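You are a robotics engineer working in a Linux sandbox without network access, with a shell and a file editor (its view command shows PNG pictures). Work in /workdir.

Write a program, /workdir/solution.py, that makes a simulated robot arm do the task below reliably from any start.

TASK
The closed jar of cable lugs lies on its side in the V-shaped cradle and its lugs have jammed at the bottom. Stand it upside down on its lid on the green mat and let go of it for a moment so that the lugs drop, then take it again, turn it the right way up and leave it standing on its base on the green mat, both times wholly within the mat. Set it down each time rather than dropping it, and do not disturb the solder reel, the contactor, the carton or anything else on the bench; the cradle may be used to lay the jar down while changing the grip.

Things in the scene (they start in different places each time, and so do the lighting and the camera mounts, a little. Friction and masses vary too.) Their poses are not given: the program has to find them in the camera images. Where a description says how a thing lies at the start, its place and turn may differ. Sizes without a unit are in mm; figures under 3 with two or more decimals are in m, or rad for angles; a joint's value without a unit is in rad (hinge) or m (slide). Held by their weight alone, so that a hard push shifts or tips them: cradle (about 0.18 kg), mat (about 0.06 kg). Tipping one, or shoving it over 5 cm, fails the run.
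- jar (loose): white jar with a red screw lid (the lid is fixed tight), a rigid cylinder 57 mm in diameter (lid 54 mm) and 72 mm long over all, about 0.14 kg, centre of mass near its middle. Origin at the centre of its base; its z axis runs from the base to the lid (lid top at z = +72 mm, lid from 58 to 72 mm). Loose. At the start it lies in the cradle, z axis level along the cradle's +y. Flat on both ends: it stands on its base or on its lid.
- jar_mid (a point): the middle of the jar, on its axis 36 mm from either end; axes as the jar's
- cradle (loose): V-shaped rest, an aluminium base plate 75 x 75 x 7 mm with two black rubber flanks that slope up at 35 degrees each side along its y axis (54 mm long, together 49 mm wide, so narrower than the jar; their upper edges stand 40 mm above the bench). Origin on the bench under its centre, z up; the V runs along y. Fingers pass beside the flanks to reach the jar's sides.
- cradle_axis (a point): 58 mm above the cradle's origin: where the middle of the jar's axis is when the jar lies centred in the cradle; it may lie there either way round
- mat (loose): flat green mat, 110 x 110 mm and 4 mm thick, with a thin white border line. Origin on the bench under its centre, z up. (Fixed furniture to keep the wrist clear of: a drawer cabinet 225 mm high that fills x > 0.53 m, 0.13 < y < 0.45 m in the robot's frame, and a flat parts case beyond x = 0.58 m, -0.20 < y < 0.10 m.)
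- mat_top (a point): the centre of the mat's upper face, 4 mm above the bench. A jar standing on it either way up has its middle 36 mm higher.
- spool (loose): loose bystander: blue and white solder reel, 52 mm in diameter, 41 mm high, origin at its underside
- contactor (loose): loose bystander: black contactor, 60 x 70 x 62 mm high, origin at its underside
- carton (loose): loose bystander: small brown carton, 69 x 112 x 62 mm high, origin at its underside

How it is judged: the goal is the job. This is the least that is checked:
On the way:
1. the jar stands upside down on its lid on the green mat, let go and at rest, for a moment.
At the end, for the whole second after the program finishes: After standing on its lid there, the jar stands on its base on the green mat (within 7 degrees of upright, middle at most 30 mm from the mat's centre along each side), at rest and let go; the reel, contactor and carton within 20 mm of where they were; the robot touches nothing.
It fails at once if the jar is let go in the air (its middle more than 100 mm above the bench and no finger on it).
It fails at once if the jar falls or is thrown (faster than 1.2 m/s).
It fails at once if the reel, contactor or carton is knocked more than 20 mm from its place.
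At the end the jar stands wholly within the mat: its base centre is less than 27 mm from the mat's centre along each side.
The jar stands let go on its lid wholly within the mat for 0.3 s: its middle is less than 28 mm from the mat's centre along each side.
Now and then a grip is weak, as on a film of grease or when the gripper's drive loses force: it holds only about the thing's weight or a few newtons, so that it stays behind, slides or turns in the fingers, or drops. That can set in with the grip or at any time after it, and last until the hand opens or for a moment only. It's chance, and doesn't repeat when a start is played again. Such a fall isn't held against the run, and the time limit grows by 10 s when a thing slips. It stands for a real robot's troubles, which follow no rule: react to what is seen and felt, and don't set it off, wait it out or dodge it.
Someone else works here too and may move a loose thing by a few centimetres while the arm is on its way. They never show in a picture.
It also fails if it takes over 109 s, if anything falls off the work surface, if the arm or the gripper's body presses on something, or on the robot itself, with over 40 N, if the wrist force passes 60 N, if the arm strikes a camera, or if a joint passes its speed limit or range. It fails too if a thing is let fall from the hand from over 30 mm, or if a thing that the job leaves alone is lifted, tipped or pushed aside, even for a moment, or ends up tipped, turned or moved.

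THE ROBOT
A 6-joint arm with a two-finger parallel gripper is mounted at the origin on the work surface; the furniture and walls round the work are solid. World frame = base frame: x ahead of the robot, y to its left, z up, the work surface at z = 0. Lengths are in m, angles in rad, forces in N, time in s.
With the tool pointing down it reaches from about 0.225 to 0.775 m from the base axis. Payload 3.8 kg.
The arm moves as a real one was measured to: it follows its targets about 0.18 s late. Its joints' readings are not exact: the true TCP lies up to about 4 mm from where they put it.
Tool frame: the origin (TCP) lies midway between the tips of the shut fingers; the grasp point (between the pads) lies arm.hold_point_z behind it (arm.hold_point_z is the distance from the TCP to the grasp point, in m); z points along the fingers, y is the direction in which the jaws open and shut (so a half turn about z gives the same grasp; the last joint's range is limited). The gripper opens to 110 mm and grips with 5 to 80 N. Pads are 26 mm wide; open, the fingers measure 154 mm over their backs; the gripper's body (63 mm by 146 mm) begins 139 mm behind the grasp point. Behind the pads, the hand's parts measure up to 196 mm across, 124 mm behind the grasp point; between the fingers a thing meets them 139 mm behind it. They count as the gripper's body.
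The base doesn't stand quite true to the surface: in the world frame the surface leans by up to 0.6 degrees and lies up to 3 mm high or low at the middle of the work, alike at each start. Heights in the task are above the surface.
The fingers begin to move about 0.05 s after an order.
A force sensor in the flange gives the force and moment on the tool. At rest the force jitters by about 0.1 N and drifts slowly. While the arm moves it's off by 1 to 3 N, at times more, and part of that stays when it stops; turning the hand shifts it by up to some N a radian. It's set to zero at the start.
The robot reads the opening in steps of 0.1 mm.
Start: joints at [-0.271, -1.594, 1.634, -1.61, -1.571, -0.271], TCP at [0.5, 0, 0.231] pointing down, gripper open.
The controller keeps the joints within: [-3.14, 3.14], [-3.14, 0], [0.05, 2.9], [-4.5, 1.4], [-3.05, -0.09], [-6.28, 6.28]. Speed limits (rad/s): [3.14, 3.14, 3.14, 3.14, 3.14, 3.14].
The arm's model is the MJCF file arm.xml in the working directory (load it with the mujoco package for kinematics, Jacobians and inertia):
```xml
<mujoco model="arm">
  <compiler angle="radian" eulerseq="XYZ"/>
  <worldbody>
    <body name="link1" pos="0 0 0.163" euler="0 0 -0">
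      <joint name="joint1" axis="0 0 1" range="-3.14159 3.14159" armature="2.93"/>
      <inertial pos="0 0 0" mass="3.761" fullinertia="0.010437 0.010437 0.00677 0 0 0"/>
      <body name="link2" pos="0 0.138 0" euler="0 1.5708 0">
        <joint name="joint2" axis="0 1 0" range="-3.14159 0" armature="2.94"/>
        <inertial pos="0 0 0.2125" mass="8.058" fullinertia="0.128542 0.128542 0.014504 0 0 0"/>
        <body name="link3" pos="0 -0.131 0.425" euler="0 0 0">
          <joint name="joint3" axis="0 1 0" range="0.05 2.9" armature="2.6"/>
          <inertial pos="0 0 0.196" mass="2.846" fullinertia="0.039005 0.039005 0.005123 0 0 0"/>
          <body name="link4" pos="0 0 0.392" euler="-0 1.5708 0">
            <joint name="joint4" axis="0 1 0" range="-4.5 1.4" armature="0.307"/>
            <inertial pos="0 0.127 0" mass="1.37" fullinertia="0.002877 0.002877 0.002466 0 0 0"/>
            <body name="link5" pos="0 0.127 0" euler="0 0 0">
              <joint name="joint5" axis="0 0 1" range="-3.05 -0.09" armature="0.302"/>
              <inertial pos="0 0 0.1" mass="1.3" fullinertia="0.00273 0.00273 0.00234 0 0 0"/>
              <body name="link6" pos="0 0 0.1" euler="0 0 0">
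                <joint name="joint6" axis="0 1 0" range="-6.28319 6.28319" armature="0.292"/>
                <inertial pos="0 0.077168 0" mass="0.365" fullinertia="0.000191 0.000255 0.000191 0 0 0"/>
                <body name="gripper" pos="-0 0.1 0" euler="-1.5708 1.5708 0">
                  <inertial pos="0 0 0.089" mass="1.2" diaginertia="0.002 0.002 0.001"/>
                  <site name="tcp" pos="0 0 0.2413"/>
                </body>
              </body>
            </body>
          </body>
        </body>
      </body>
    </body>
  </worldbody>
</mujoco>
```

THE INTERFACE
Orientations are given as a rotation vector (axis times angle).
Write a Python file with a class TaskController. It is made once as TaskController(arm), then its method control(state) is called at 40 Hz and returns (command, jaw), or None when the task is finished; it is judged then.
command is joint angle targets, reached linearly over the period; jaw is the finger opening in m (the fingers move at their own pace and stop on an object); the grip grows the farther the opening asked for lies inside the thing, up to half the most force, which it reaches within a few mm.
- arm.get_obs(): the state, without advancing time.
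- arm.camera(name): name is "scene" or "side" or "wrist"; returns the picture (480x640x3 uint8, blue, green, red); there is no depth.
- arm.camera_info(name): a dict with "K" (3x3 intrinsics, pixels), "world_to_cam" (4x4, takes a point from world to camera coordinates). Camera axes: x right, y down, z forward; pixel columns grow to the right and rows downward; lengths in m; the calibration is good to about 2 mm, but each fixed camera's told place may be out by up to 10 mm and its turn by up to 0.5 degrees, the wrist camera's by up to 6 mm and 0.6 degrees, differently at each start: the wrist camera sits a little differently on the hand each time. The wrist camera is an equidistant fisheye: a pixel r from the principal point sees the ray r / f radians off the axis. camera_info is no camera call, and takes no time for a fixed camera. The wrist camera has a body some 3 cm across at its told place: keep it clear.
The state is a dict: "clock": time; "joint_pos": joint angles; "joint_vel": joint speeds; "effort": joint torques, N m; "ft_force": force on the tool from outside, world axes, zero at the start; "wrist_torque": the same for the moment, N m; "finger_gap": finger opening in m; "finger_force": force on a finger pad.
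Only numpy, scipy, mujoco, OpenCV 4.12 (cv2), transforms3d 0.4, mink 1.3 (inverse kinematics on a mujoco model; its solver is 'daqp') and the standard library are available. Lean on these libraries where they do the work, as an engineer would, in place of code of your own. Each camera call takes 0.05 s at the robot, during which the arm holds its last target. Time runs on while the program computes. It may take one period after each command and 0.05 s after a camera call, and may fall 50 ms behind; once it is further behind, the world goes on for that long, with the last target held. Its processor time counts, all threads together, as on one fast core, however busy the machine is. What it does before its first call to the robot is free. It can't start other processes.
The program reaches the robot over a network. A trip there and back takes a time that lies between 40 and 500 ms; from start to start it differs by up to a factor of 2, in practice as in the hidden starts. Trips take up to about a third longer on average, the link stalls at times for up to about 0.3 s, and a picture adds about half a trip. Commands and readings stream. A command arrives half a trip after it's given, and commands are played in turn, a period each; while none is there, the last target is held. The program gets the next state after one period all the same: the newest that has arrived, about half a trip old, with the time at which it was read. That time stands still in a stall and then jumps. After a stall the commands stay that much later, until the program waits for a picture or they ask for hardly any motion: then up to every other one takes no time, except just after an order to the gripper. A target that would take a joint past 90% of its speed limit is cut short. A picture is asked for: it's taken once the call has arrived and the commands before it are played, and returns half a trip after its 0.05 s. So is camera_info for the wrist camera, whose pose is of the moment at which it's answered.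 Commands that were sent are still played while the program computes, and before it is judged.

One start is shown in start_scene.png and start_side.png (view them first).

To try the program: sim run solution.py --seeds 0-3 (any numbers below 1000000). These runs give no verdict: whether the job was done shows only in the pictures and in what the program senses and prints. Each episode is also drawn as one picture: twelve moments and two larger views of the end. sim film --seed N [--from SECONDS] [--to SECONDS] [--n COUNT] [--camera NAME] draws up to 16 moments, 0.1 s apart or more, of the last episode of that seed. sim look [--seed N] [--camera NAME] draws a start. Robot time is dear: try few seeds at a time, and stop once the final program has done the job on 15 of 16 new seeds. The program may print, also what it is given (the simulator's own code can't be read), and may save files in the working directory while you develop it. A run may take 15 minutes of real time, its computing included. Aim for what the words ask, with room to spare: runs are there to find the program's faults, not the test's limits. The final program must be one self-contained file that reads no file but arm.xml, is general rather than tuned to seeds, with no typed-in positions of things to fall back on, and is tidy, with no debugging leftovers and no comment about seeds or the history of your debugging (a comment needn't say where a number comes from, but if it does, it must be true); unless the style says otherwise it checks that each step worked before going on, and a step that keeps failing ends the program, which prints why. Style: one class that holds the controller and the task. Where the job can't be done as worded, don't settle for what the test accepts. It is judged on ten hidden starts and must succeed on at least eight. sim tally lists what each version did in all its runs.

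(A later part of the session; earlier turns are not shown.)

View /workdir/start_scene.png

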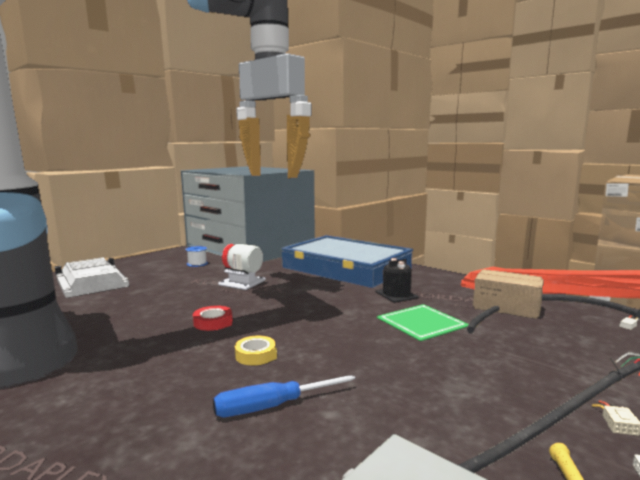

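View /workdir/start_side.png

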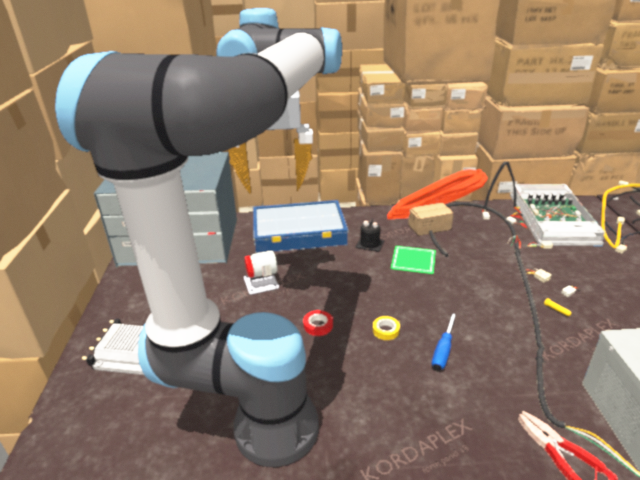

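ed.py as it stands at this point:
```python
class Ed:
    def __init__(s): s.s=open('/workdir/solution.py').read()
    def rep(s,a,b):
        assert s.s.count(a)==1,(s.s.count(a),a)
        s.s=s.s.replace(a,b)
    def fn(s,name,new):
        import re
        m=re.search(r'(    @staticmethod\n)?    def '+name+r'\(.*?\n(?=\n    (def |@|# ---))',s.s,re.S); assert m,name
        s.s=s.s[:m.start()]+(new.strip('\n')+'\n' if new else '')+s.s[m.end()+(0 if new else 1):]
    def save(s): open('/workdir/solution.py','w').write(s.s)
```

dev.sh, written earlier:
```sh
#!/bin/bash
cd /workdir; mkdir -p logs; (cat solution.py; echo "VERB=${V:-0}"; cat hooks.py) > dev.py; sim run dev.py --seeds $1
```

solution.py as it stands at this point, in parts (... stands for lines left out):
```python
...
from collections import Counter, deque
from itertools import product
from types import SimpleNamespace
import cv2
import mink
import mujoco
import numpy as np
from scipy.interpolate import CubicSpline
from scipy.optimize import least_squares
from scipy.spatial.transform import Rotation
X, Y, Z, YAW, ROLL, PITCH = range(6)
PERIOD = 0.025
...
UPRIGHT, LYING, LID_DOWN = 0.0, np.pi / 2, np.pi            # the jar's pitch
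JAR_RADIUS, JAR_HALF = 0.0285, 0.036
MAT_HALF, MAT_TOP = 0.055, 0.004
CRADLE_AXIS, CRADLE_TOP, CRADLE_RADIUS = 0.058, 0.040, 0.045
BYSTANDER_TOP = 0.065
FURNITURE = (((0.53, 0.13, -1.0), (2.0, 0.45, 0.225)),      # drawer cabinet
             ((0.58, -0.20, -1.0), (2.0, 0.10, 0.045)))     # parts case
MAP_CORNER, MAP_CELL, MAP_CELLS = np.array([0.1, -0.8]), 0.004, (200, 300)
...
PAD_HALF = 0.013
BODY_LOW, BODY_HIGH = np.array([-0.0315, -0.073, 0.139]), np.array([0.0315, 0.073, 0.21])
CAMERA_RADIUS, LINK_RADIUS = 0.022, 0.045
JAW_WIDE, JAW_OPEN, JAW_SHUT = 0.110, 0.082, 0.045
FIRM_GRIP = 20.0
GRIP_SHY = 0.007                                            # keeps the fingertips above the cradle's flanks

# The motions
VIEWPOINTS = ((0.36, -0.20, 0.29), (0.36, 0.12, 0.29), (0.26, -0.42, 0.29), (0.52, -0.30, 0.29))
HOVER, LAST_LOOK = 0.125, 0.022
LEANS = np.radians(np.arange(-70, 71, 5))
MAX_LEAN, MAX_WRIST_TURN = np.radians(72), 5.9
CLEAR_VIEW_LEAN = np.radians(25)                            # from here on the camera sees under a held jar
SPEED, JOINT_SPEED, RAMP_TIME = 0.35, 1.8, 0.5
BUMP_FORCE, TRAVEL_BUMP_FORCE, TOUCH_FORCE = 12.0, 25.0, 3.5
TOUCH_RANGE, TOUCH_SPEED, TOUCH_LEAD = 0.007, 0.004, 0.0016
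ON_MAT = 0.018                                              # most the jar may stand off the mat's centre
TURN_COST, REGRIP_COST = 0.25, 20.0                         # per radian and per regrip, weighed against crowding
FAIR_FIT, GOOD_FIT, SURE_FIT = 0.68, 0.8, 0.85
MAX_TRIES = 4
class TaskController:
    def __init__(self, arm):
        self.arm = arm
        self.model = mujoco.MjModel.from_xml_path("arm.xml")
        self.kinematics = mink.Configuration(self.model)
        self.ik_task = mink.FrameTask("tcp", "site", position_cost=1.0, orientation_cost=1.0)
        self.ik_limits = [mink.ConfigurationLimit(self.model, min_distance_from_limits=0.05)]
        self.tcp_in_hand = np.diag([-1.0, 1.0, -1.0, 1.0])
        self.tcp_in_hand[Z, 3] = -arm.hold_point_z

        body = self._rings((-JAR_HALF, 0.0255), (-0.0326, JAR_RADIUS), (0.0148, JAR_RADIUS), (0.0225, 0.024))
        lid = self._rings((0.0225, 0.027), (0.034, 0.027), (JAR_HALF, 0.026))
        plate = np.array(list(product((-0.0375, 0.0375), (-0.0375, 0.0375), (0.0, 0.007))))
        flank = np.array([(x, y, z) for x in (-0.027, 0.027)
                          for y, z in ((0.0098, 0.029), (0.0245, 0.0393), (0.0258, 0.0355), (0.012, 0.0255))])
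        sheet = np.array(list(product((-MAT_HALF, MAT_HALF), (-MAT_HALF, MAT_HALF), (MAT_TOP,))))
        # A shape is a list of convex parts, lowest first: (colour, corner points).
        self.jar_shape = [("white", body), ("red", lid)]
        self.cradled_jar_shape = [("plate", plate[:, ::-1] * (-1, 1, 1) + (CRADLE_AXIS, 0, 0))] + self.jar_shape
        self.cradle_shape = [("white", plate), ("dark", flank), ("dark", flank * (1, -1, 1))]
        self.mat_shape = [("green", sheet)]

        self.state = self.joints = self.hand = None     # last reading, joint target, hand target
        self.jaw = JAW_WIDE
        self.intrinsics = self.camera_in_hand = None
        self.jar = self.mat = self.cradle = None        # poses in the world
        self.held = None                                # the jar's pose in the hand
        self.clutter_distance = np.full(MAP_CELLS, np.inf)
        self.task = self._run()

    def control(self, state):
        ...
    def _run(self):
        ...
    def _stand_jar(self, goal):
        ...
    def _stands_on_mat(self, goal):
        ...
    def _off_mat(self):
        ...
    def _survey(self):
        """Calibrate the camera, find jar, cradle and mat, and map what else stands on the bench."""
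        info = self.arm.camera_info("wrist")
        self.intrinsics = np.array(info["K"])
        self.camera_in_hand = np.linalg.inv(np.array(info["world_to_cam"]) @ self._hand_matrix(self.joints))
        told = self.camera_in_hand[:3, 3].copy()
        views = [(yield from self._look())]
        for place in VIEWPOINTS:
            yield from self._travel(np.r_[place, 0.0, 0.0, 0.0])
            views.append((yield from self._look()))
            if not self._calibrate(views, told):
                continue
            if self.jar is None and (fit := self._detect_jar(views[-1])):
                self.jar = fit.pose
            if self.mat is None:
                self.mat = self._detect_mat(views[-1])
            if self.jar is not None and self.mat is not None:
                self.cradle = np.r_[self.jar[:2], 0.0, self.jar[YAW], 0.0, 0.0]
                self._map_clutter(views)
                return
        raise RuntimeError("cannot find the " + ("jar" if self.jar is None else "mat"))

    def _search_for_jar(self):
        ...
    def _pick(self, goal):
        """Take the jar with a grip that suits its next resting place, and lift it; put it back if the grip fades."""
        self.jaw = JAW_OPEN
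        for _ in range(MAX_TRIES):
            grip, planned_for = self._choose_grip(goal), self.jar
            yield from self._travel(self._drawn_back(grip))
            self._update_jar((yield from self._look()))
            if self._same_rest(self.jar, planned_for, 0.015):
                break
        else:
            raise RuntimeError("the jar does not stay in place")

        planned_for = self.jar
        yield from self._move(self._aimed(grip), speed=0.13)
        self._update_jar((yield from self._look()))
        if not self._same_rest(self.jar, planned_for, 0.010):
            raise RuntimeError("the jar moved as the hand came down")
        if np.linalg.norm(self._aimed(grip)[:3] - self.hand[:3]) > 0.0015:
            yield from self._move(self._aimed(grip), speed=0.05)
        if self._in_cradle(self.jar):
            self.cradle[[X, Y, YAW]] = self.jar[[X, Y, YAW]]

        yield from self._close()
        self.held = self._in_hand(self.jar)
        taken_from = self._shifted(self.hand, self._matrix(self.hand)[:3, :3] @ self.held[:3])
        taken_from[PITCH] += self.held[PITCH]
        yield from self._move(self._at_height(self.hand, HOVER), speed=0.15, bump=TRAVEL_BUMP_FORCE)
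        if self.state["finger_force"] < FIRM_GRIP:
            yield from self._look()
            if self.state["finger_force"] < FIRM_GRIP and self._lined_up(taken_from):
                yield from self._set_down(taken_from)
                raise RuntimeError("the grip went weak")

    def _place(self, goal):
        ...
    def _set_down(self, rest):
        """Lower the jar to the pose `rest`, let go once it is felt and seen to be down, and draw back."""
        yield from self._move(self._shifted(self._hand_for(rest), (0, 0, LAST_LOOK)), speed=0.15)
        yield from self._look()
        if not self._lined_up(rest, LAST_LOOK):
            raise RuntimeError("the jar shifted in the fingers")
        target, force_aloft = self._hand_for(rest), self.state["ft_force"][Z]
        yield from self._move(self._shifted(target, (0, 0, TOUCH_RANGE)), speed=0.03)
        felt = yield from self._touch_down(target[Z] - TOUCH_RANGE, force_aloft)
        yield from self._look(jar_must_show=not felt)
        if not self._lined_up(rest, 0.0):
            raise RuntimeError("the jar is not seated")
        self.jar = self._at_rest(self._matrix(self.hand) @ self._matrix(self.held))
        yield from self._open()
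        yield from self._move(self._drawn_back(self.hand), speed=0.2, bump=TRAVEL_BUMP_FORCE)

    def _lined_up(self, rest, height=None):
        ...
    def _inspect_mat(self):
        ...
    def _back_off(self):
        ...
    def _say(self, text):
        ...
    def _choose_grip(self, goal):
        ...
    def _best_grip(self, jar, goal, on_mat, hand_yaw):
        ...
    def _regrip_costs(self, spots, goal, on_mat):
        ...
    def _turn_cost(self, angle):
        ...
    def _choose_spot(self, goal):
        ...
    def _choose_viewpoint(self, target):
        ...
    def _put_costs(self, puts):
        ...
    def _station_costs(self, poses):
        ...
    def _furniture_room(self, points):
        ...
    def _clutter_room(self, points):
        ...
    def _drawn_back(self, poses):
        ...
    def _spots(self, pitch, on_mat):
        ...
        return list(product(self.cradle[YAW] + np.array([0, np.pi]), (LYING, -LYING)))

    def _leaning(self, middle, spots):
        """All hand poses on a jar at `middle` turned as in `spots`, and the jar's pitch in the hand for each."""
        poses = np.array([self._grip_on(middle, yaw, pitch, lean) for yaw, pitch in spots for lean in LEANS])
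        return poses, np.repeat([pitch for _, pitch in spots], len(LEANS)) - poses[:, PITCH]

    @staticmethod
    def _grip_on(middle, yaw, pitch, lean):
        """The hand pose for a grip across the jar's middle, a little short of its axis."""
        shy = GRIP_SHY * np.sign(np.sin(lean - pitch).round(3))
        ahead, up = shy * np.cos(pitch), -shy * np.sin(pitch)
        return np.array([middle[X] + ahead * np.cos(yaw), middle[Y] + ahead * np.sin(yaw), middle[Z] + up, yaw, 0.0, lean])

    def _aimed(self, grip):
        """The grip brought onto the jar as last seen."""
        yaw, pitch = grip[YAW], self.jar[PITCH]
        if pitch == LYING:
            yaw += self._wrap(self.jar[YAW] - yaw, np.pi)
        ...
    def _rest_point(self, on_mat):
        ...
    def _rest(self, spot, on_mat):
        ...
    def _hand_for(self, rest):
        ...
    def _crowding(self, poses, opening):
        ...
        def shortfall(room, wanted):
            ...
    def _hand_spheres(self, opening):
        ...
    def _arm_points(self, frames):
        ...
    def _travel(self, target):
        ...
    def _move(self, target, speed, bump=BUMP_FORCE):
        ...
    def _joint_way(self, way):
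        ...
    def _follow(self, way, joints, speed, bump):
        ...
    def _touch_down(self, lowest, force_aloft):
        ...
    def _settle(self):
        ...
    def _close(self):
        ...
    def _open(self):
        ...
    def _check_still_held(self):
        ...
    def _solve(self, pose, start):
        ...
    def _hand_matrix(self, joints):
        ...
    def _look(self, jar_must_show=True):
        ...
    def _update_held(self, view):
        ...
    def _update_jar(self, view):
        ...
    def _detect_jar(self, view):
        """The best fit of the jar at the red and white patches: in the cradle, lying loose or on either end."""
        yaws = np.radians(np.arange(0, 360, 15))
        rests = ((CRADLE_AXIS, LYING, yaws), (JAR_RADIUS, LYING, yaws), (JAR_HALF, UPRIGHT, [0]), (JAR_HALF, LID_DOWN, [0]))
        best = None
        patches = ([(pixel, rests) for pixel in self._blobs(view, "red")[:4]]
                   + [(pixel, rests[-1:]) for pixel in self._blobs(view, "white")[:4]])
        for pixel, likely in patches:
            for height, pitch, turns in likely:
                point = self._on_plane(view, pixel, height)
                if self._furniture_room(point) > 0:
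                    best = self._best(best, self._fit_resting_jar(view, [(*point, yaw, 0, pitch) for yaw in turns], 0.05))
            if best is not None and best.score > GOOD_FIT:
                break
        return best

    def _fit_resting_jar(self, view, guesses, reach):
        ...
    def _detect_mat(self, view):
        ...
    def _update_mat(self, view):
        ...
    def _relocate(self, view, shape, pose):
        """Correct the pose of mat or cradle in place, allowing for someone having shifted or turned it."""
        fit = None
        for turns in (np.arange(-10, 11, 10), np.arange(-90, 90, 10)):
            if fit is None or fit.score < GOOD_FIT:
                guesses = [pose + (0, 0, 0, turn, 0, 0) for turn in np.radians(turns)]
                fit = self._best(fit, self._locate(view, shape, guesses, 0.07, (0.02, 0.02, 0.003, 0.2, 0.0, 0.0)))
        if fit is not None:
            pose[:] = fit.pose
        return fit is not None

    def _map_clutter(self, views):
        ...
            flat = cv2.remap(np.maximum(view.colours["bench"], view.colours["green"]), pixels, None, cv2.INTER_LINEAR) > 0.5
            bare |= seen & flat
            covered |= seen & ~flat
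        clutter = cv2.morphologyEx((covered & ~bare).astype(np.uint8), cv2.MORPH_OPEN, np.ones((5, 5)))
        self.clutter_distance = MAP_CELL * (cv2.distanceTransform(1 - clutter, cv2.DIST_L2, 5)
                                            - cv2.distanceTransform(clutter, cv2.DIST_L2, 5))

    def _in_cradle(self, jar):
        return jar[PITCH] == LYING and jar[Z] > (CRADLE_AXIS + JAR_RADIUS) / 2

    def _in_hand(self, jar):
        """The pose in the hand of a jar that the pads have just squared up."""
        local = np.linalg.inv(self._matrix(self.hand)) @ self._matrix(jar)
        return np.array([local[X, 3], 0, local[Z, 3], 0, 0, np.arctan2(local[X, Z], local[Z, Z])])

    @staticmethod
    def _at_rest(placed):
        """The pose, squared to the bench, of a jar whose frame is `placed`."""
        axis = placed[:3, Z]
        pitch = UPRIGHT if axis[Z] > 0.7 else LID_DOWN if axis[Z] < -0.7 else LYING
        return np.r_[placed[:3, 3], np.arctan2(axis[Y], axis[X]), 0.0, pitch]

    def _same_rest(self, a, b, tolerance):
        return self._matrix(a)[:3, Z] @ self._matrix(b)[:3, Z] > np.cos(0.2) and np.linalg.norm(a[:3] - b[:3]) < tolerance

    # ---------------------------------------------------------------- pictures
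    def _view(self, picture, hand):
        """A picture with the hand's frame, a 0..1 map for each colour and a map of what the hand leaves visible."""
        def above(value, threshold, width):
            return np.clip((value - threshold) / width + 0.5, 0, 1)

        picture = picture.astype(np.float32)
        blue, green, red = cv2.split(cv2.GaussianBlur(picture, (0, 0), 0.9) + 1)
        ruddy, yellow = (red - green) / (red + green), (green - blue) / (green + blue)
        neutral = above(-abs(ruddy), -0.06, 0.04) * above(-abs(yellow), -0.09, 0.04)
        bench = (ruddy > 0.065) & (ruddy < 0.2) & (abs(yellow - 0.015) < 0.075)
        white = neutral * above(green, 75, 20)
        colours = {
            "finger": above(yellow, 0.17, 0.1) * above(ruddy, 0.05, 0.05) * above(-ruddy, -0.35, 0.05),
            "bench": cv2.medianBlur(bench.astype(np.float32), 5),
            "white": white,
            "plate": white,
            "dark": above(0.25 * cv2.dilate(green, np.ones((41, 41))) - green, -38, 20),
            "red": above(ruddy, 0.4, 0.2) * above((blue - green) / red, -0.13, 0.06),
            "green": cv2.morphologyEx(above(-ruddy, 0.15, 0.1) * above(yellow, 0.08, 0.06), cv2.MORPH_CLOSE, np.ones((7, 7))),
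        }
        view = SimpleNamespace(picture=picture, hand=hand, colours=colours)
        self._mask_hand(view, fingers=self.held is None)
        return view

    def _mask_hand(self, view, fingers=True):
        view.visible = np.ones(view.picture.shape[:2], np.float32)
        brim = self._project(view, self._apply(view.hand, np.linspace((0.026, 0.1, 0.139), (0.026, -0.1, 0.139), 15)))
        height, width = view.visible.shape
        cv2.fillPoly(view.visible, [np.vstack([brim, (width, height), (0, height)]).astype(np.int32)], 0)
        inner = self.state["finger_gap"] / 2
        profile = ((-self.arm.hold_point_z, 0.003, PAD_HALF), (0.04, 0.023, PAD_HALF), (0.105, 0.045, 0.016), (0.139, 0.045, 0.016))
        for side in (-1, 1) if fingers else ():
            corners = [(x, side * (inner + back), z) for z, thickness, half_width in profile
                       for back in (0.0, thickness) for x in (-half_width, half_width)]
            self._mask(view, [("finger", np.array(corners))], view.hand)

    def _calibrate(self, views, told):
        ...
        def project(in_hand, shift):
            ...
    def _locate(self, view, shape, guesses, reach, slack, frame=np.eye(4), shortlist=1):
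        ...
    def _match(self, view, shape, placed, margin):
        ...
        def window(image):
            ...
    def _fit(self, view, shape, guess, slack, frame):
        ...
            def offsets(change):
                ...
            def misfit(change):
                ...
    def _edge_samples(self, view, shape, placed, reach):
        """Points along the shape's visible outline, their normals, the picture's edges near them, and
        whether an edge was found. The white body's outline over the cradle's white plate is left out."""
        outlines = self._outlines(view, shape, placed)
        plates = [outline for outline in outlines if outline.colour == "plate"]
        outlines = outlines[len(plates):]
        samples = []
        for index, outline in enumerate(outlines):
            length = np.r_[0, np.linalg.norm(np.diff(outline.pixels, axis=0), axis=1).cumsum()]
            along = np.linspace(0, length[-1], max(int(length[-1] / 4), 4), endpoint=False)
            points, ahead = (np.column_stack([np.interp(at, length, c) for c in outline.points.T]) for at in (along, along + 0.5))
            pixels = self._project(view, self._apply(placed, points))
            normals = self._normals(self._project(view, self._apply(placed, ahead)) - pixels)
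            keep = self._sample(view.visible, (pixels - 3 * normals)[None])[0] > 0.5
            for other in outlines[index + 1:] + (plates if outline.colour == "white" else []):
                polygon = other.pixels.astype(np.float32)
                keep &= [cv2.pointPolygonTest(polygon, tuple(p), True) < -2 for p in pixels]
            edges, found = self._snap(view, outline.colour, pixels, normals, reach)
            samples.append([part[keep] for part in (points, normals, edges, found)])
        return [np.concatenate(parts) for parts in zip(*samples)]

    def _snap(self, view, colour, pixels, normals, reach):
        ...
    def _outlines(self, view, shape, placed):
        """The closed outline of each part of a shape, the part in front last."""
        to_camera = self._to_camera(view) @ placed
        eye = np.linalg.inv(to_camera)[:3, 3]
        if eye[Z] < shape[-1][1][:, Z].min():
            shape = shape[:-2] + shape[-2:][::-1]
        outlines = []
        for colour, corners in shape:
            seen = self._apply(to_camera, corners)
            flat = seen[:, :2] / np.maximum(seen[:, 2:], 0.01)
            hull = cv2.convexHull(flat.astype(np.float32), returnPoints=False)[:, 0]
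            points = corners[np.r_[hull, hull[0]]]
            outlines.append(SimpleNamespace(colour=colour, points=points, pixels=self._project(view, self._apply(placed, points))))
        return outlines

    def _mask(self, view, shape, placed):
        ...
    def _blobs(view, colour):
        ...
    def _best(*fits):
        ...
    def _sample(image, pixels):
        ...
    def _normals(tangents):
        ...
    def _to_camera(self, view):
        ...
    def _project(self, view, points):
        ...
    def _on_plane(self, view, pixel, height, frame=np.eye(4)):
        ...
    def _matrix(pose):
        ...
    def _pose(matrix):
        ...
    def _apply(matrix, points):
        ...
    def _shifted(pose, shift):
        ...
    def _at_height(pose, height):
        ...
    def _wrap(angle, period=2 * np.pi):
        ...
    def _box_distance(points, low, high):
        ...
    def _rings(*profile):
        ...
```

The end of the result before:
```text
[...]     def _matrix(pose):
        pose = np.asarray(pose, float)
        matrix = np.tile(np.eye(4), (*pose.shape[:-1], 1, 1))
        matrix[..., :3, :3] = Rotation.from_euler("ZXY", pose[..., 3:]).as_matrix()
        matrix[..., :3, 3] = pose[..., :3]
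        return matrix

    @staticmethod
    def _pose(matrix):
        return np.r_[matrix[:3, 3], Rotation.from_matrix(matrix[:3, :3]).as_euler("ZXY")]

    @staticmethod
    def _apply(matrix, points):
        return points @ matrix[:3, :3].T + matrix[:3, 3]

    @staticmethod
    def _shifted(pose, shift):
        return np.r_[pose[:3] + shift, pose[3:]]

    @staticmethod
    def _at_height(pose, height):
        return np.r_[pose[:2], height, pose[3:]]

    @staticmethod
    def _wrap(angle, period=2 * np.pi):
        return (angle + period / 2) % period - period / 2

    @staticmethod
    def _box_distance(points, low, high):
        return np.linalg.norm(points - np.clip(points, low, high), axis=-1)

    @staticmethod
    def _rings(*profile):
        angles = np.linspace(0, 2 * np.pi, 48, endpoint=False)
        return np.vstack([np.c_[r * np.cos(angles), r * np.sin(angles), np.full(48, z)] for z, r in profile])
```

```bash
cd /workdir; export OMP_NUM_THREADS=1 OPENBLAS_NUM_THREADS=1; python - <<'E'
from ed import Ed
e=Ed()
e.rep("self.cradle = np.r_[self.jar[:2], 0.0, self.jar[YAW], 0.0, 0.0]","self.cradle = self._cradle_under(self.jar)")
e.rep("self.cradle[[X, Y, YAW]] = self.jar[[X, Y, YAW]]","self.cradle = self._cradle_under(self.jar)")
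e.rep('''    def _in_cradle(self, jar):''','''    @staticmethod
    def _cradle_under(jar):
        return np.r_[jar[:2], jar[Z] - CRADLE_AXIS, jar[YAW], 0.0, 0.0]

    @staticmethod
    def _in_cradle(jar):''')
e.rep('''shifted or turned it."""
        fit = None
''','''shifted or turned it.
        The cradle keeps the height that the jar showed when lying in it."""
        slack = (0.02, 0.02, 0.003 if shape is self.mat_shape else 0.0, 0.2, 0.0, 0.0)
        fit = None
''')
e.rep("guesses, 0.07, (0.02, 0.02, 0.003, 0.2, 0.0, 0.0)))","guesses, 0.07, slack))")
e.rep("if self._furniture_room(point) > 0:","if self._furniture_room(point) > 0 and np.linalg.norm(point) < MAX_REACH:")
e.rep("MAX_LEAN, MAX_WRIST_TURN = np.radians(72), 5.9","MAX_LEAN, MAX_WRIST_TURN, MAX_REACH = np.radians(72), 5.9, 0.9")
e.rep('''            if not self._calibrate(views, told):
                continue
''','''            calibrated = self._calibrate(views, told)
            if not calibrated:
                continue
''')
e.rep('''("jar" if self.jar is None else "mat"))''','''("fingertips" if not calibrated else "jar" if self.jar is None else "mat"))''')
e.rep('''Take the jar with a grip that suits its next resting place, and lift it; put it back if the grip fades.''','''Take and lift the jar with a grip that suits its next resting place; put it back if the grip fades.''')
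e.rep("let go once it is felt and seen to be down","let go once it is felt or seen to be down")
e.rep("list(product((-MAT_HALF, MAT_HALF), (-MAT_HALF, MAT_HALF), (MAT_TOP,)))","[(x, y, MAT_TOP) for x in (-MAT_HALF, MAT_HALF) for y in (-MAT_HALF, MAT_HALF)]")
e.rep('''        profile = ((-self.arm.hold_point_z, 0.003, PAD_HALF), (0.04, 0.023, PAD_HALF), (0.105, 0.045, 0.016), (0.139, 0.045, 0.016))''','''        profile = ((-self.arm.hold_point_z, 0.003, PAD_HALF), (0.04, 0.023, PAD_HALF),
                   (0.105, 0.045, 0.016), (0.139, 0.045, 0.016))''')
e.rep('''        white = neutral * above(green, 75, 20)
''','''        white = neutral * above(green, 75, 20)
        mat = above(-ruddy, 0.15, 0.1) * above(yellow, 0.08, 0.06)
''')
e.rep("cv2.morphologyEx(above(-ruddy, 0.15, 0.1) * above(yellow, 0.08, 0.06), cv2.MORPH_CLOSE, np.ones((7, 7))),","cv2.morphologyEx(mat, cv2.MORPH_CLOSE, np.ones((7, 7))),     # closed over the border line")
e.rep('''            points, ahead = (np.column_stack([np.interp(at, length, c) for c in outline.points.T]) for at in (along, along + 0.5))''','''            points, ahead = (np.column_stack([np.interp(at, length, c) for c in outline.points.T])
                             for at in (along, along + 0.5))''')
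e.rep('''            outlines.append(SimpleNamespace(colour=colour, points=points, pixels=self._project(view, self._apply(placed, points))))''','''            pixels = self._project(view, self._apply(placed, points))
            outlines.append(SimpleNamespace(colour=colour, points=points, pixels=pixels))''')
e.save()
E
awk 'length>125{print FILENAME": "FNR": "length}' solution.py; sed -n 295,520p solution.py; ./dev.sh 49
```

```text
        total = here[:, None] + there + self._turn_cost(grips[:, None, YAW] - puts[:, YAW])
        total[abs(self._wrap(angles[:, None] - put_angles)) > 0.01] = np.inf
        return total.min(), grips[total.min(axis=1).argmin()]

    def _regrip_costs(self, spots, goal, on_mat):
        """What it will cost to take the jar on from each spot to the mat."""
        if on_mat:
            return np.zeros(len(spots))
        lying = [np.r_[self._rest_point(False), yaw + np.pi * (pitch < 0), 0.0, LYING] for yaw, pitch in spots]
        costs = [self._best_grip(jar, goal, True, yaw)[0] for jar, (yaw, _) in zip(lying, spots)]
        return REGRIP_COST + np.minimum(costs, REGRIP_COST)

    def _turn_cost(self, angle):
        return TURN_COST * abs(self._wrap(angle))

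    def _choose_spot(self, goal):
        """How to put the held jar down: on the mat if this grip allows it, else in the cradle,
        else on the mat the other way up. Returns the jar's (yaw, pitch) and whether on the mat."""
        for pitch, on_mat in ((goal, True), (LYING, False), (np.pi - goal, True)):
            spots = self._spots(pitch, on_mat)
            puts = np.array([self._hand_for(self._rest(spot, on_mat)) for spot in spots])
            costs = self._put_costs(puts) + self._turn_cost(puts[:, YAW] - self.hand[YAW])
            if np.isfinite(costs.min()):
                return spots[(costs + self._regrip_costs(spots, goal, on_mat)).argmin()], on_mat
        raise RuntimeError("there is no room to put the jar down")

    def _choose_viewpoint(self, target):
        """A pose from which the camera sees the bench under `target` past the held jar."""
        poses = np.array([(target[X] - back * np.cos(yaw), target[Y] - back * np.sin(yaw), HOVER + 0.02, yaw, 0, lean)
                          for yaw in target[YAW] + np.radians(np.arange(0, 360, 45))
                          for back, lean in ((0.10, 0.0), (0.02, CLEAR_VIEW_LEAN))])
        costs = self._crowding(poses, self.jaw) + self._turn_cost(poses[:, YAW] - target[YAW])
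        return poses[costs.argmin()]

    def _put_costs(self, puts):
        return self._station_costs(puts) + 1.0 * (puts[:, PITCH] < CLEAR_VIEW_LEAN)

    def _station_costs(self, poses):
        """The cost of working at each pose: crowding there or when drawn back, and a blocked view of the jar."""
        crowding = np.maximum(self._crowding(poses, JAW_OPEN), self._crowding(self._drawn_back(poses), JAW_OPEN))
        camera = (self._matrix(poses) @ self.camera_in_hand)[:, :3, 3]
        sight = np.linspace(poses[:, :3] - (0, 0, JAR_HALF), camera, 16, axis=1)[:, 2:]
        blocked = np.minimum(self._furniture_room(sight), self._clutter_room(sight)).min(axis=1) < 0.005
        return crowding + 4.0 * blocked

    def _furniture_room(self, points):
        return np.min([self._box_distance(points, low, high) for low, high in FURNITURE], axis=0)

    def _clutter_room(self, points):
        cells = np.clip(((points[..., :2] - MAP_CORNER) / MAP_CELL).round().astype(int), 0, np.array(MAP_CELLS) - 1)
        return np.maximum(self.clutter_distance[cells[..., 0], cells[..., 1]], points[..., Z] - BYSTANDER_TOP)

    def _drawn_back(self, poses):
        """Where the open hand waits, clear of the jar and with a view of it."""
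        back = np.array(poses)
        back[..., :2] += 0.035 * self._matrix(poses)[..., :2, Z]
        back[..., Z] = HOVER
        return back

    def _spots(self, pitch, on_mat):
        """The (yaw, pitch) that the jar may take standing at that pitch, or lying in the cradle."""
        if on_mat:
            return [(yaw, pitch) for yaw in np.radians(np.arange(0, 360, 15))]
        return list(product(self.cradle[YAW] + np.array([0, np.pi]), (LYING, -LYING)))

    def _leaning(self, middle, spots):
        """All hand poses on a jar at `middle` turned as in `spots`, and the jar's pitch in the hand for each."""
        poses = np.array([self._grip_on(middle, yaw, pitch, lean) for yaw, pitch in spots for lean in LEANS])
        return poses, np.repeat([pitch for _, pitch in spots], len(LEANS)) - poses[:, PITCH]

    @staticmethod
    def _grip_on(middle, yaw, pitch, lean):
        """The hand pose for a grip across the jar's middle, a little short of its axis."""
        shy = GRIP_SHY * np.sign(np.sin(lean - pitch).round(3))
        ahead, up = shy * np.cos(pitch), -shy * np.sin(pitch)
        return np.array([middle[X] + ahead * np.cos(yaw), middle[Y] + ahead * np.sin(yaw), middle[Z] + up, yaw, 0.0, lean])

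    def _aimed(self, grip):
        """The grip brought onto the jar as last seen."""
        yaw, pitch = grip[YAW], self.jar[PITCH]
        if pitch == LYING:
            yaw += self._wrap(self.jar[YAW] - yaw, np.pi)
        return self._grip_on(self.jar[:3], yaw, pitch, grip[PITCH])

    def _rest_point(self, on_mat):
        return self.mat[:3] + (0, 0, MAT_TOP + JAR_HALF) if on_mat else self.cradle[:3] + (0, 0, CRADLE_AXIS)

    def _rest(self, spot, on_mat):
        """The jar's pose at a spot on the mat or in the cradle, as they were last seen."""
        yaw, pitch = spot
        if not on_mat:
            yaw += self._wrap(self.cradle[YAW] - yaw, np.pi)
        return np.r_[self._rest_point(on_mat), yaw, 0.0, pitch]

    def _hand_for(self, rest):
        """The hand pose that brings the held jar to the pose `rest`."""
        pose = np.r_[rest[:PITCH], self._wrap(rest[PITCH] - self.held[PITCH])]
        return self._shifted(pose, -self._matrix(pose)[:3, :3] @ self.held[:3])

    def _crowding(self, poses, opening):
        """A cost for each hand pose that grows as room runs out; infinite where the arm cannot go."""
        frames = self._matrix(poses)
        turn, origin = frames[:, :3, :3], frames[:, None, :3, 3]
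        local, radii = self._hand_spheres(opening)
        wrist, forearm, strain = self._arm_points(frames)
        points = np.concatenate([local @ turn.transpose(0, 2, 1) + origin, wrist, forearm], axis=1)
        arm_radii = np.full(points.shape[1] - len(local), LINK_RADIUS)
        fingertip = np.r_[local[:, Z] < 0.03, arm_radii < 0]
        radii = np.r_[radii, arm_radii]

        bench = np.where(fingertip, np.inf, points[..., Z] - 0.01)
        solid = (np.minimum(bench, self._furniture_room(points)) - radii).min(axis=1)

        links = (forearm - origin) @ turn
        own = np.minimum(self._box_distance(links, BODY_LOW, BODY_HIGH),
                         np.linalg.norm(links - self.camera_in_hand[:3, 3], axis=-1) - CAMERA_RADIUS)
        own = own.min(axis=1) - LINK_RADIUS

        loose = self._clutter_room(points)
        if self.cradle is not None:
            cradle = np.maximum(np.linalg.norm(points[..., :2] - self.cradle[:2], axis=-1) - CRADLE_RADIUS,
                                points[..., Z] - CRADLE_TOP)
            elsewhere = np.linalg.norm(poses[:, :2] - self.cradle[:2], axis=1) > 0.025
            loose[elsewhere] = np.minimum(loose, cradle)[elsewhere]
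        loose = (loose - radii).min(axis=1)

        def shortfall(room, wanted):
            return (np.maximum(wanted - room, 0.0) / wanted) ** 2

        costs = (4 * shortfall(solid, 0.035) + 4 * shortfall(own, 0.025) + 5 * shortfall(loose, 0.025) + 2 * strain ** 2
                 + 0.5 * poses[:, PITCH] ** 2)
        possible = (solid > 0.003) & (own > 0.003) & (strain < 1) & (abs(poses[:, PITCH]) <= MAX_LEAN)
        return np.where(possible, costs, np.inf)

    def _hand_spheres(self, opening):
        """Centres and radii of spheres that outline the hand and the jar in it, in the hand's frame."""
        inner = opening / 2
        fingers = [(x, side * (inner + back), z) for z in np.linspace(-self.arm.hold_point_z, 0.10, 8)
                   for x in (-PAD_HALF, PAD_HALF) for side in (-1, 1) for back in (0.0, min(0.010 + 0.3 * z, 0.022))]
        slides = [(x, side * (inner + back), z) for z in (0.11, 0.139) for x in (-0.016, 0.016)
                  for side in (-1, 1) for back in (0.02, 0.043)]
        body = list(product(*(np.linspace(low, high, n) for low, high, n in zip(BODY_LOW, BODY_HIGH, (2, 7, 4)))))
        centres = np.array(fingers + slides + body + [self.camera_in_hand[:3, 3]])
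        radii = np.r_[np.zeros(len(centres) - 1), CAMERA_RADIUS]
        if self.held is not None and opening < JAW_OPEN:
            return np.vstack([centres, self.held[:3]]), np.r_[radii, np.hypot(JAR_RADIUS, JAR_HALF)]
        return centres, radii

    def _arm_points(self, frames):
        """Points along the wrist and the forearm for many hand frames at once, and the strain of each
        posture: 0 if it is easy, 1 where the arm is all but stretched, folded or singular."""
        link = {n: self.model.body(f"link{n}").pos for n in range(1, 7)}
        upper, lower, offset = link[3][Z], link[4][Z], link[2][Y] + link[3][Y] + link[5][Y]
        length = self.model.body("gripper").pos[Y] + self.model.site("tcp").pos[Z] - self.arm.hold_point_z
        back = frames[:, :3, Z]
        wrist3 = frames[:, :3, 3] + length * back
        radius = np.maximum(np.hypot(wrist3[:, X], wrist3[:, Y]), offset)
        swing = np.arctan2(wrist3[:, Y], wrist3[:, X]) - np.arcsin(offset / radius)
        across = np.c_[-np.sin(swing), np.cos(swing), 0 * swing]
        knuckle = np.cross(across, back)
        bend = np.linalg.norm(knuckle, axis=1)
        wrist2 = wrist3 - link[6][Z] * knuckle / np.maximum(bend, 1e-6)[:, None]
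        wrist1 = wrist2 - link[5][Y] * across
        home = link[1] + (offset - link[5][Y]) * across - wrist1
        reach = np.linalg.norm(home, axis=1)
        home /= reach[:, None]
        cosine = np.clip((lower ** 2 + reach ** 2 - upper ** 2) / (2 * lower * reach), -1, 1)[:, None]
        to_elbow = cosine * home + np.sqrt(1 - cosine ** 2) * np.cross(across, home)
        wrist = [wrist3 - 0.08 * back, wrist3 - 0.04 * back, wrist3, (wrist3 + wrist2) / 2, wrist2]
        forearm = ([wrist1 + d * across for d in (-0.02, 0.03, 0.08)]
                   + [wrist1 + d * to_elbow for d in np.arange(0.04, 0.3, 0.04)])
        strain = np.max([(reach - 0.72) / 0.08, (0.34 - reach) / 0.12, (0.32 - radius) / 0.10, (0.5 - bend) / 0.25], axis=0)
        return np.stack(wrist, axis=1), np.stack(forearm, axis=1), np.maximum(strain, 0.0)

    def _travel(self, target):
        """Go to a pose by the roomiest of a few ways: either sense of turn, arching up, straightening up."""
        along = np.linspace(0, 1, 21)[:, None]
        arch = np.sin(np.pi * along[:, 0])
        turn = self._wrap(target[YAW] - self.hand[YAW])
        options = []
        for laps, rise, straighten in product((0, -np.sign(turn)), (0.0, 0.04, 0.12), (0.0, 0.7)):
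            step = target - self.hand
            step[YAW] = turn + 2 * np.pi * laps
            way = self.hand + along * step
            way[:, Z] += rise * arch
            way[:, PITCH] *= 1 - straighten * arch
            cost = self._crowding(way[1:-1], self.jaw).max() + 0.5 * abs(step[YAW]) + 8 * rise + 0.3 * straighten
            if np.isfinite(cost):
                options.append((cost, way))
        for _, way in sorted(options, key=lambda option: option[0]):
            try:
                joints = self._joint_way(way)
            except RuntimeError:
                continue
            if abs(joints[-1, -1]) < MAX_WRIST_TURN:
                yield from self._follow(way, joints, SPEED, TRAVEL_BUMP_FORCE)
                return
        raise RuntimeError("there is no free way for the hand")

    # ---------------------------------------------------------------- moving and feeling

    def _move(self, target, speed, bump=BUMP_FORCE):
        step = target - self.hand
        step[YAW] = self._wrap(step[YAW])
        way = self.hand + np.linspace(0, 1, 5)[:, None] * step
        yield from self._follow(way, self._joint_way(way), speed, bump)

    def _joint_way(self, way):
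        joints = [self.joints]
        for pose in way[1:]:
            joints.append(self._solve(pose, joints[-1]))
        return np.array(joints)

    def _follow(self, way, joints, speed, bump):
        """Move smoothly through the hand poses and their joint angles, minding the wrist force and the grip."""
        legs = np.maximum(np.linalg.norm(np.diff(way[:, :3], axis=0), axis=1) / speed,
                          abs(np.diff(joints, axis=0)).max(axis=1) / JOINT_SPEED)
        knots = np.r_[0, np.cumsum(legs + 1e-4)]
        joint_path, hand_path = CubicSpline(knots, joints), CubicSpline(knots, way)
        pace = np.convolve(np.ones(int(knots[-1] / PERIOD) + 1), np.hanning(int(RAMP_TIME / PERIOD) + 2)[1:-1])
        recent = deque([self.state["ft_force"]], maxlen=20)     # the sensor's zero wanders as the hand turns
        for progress in knots[-1] * pace.cumsum() / pace.sum():
            self.joints, self.hand = joint_path(progress), hand_path(progress)
            yield
            recent.append(np.array(self.state["ft_force"]))
            if np.linalg.norm(recent[-1] - recent[0]) > bump:
seed 49: ran (62.78 s, 4.92 s of it while the program computed)
  peaks (forces smoothed over 0.04 s; joint_speed as a share of its limit): {'wrist_N': 18.12, 'joint_speed': 0.56}; upsets: ['mat was moved 26 mm at 10.9 s']
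  printed:
    log 21834_2579
      2.6 s: grip [0.4664 0.0443 0.0639] [131.   0. -50.] cost [0.3808]
      9.5 s: put mat=True [ 0.5081 -0.3818  0.0367] [135.   0.  40.] cost [0.2443]
     12.3 s: put mat=True [ 0.5162 -0.3553  0.0399] [135.   0.  41.] cost [0.2667]
     20.6 s: touch dz -0.4 mm, took 2.6
     24.4 s: lost sight of the jar; trying again
     28.3 s: the jar stands on its lid, 2 mm off the mat's centre
     28.3 s: grip [ 0.5123 -0.3587  0.0368] [  0.   0. -45.] cost [0.3084]
     35.3 s: put mat=False [0.4623 0.0469 0.063 ] [311.   0.  45.] cost [0.3084]
     43.0 s: touch dz 0.5 mm, took 2.3
     44.6 s: grip [0.4633 0.0452 0.0639] [311.   0. -35.] cost [0.396]
     50.4 s: put mat=True [ 0.5171 -0.3653  0.0365] [240.   0.  55.] cost [0.4627]
     58.7 s: touch dz -1.0 mm, took 2.7
     61.3 s: the jar stands on its base, 1 mm off the mat's centre
    cpu 21.3
seed 49 drawn, picture: /workdir/pics/film_28_49.png
1 run
```

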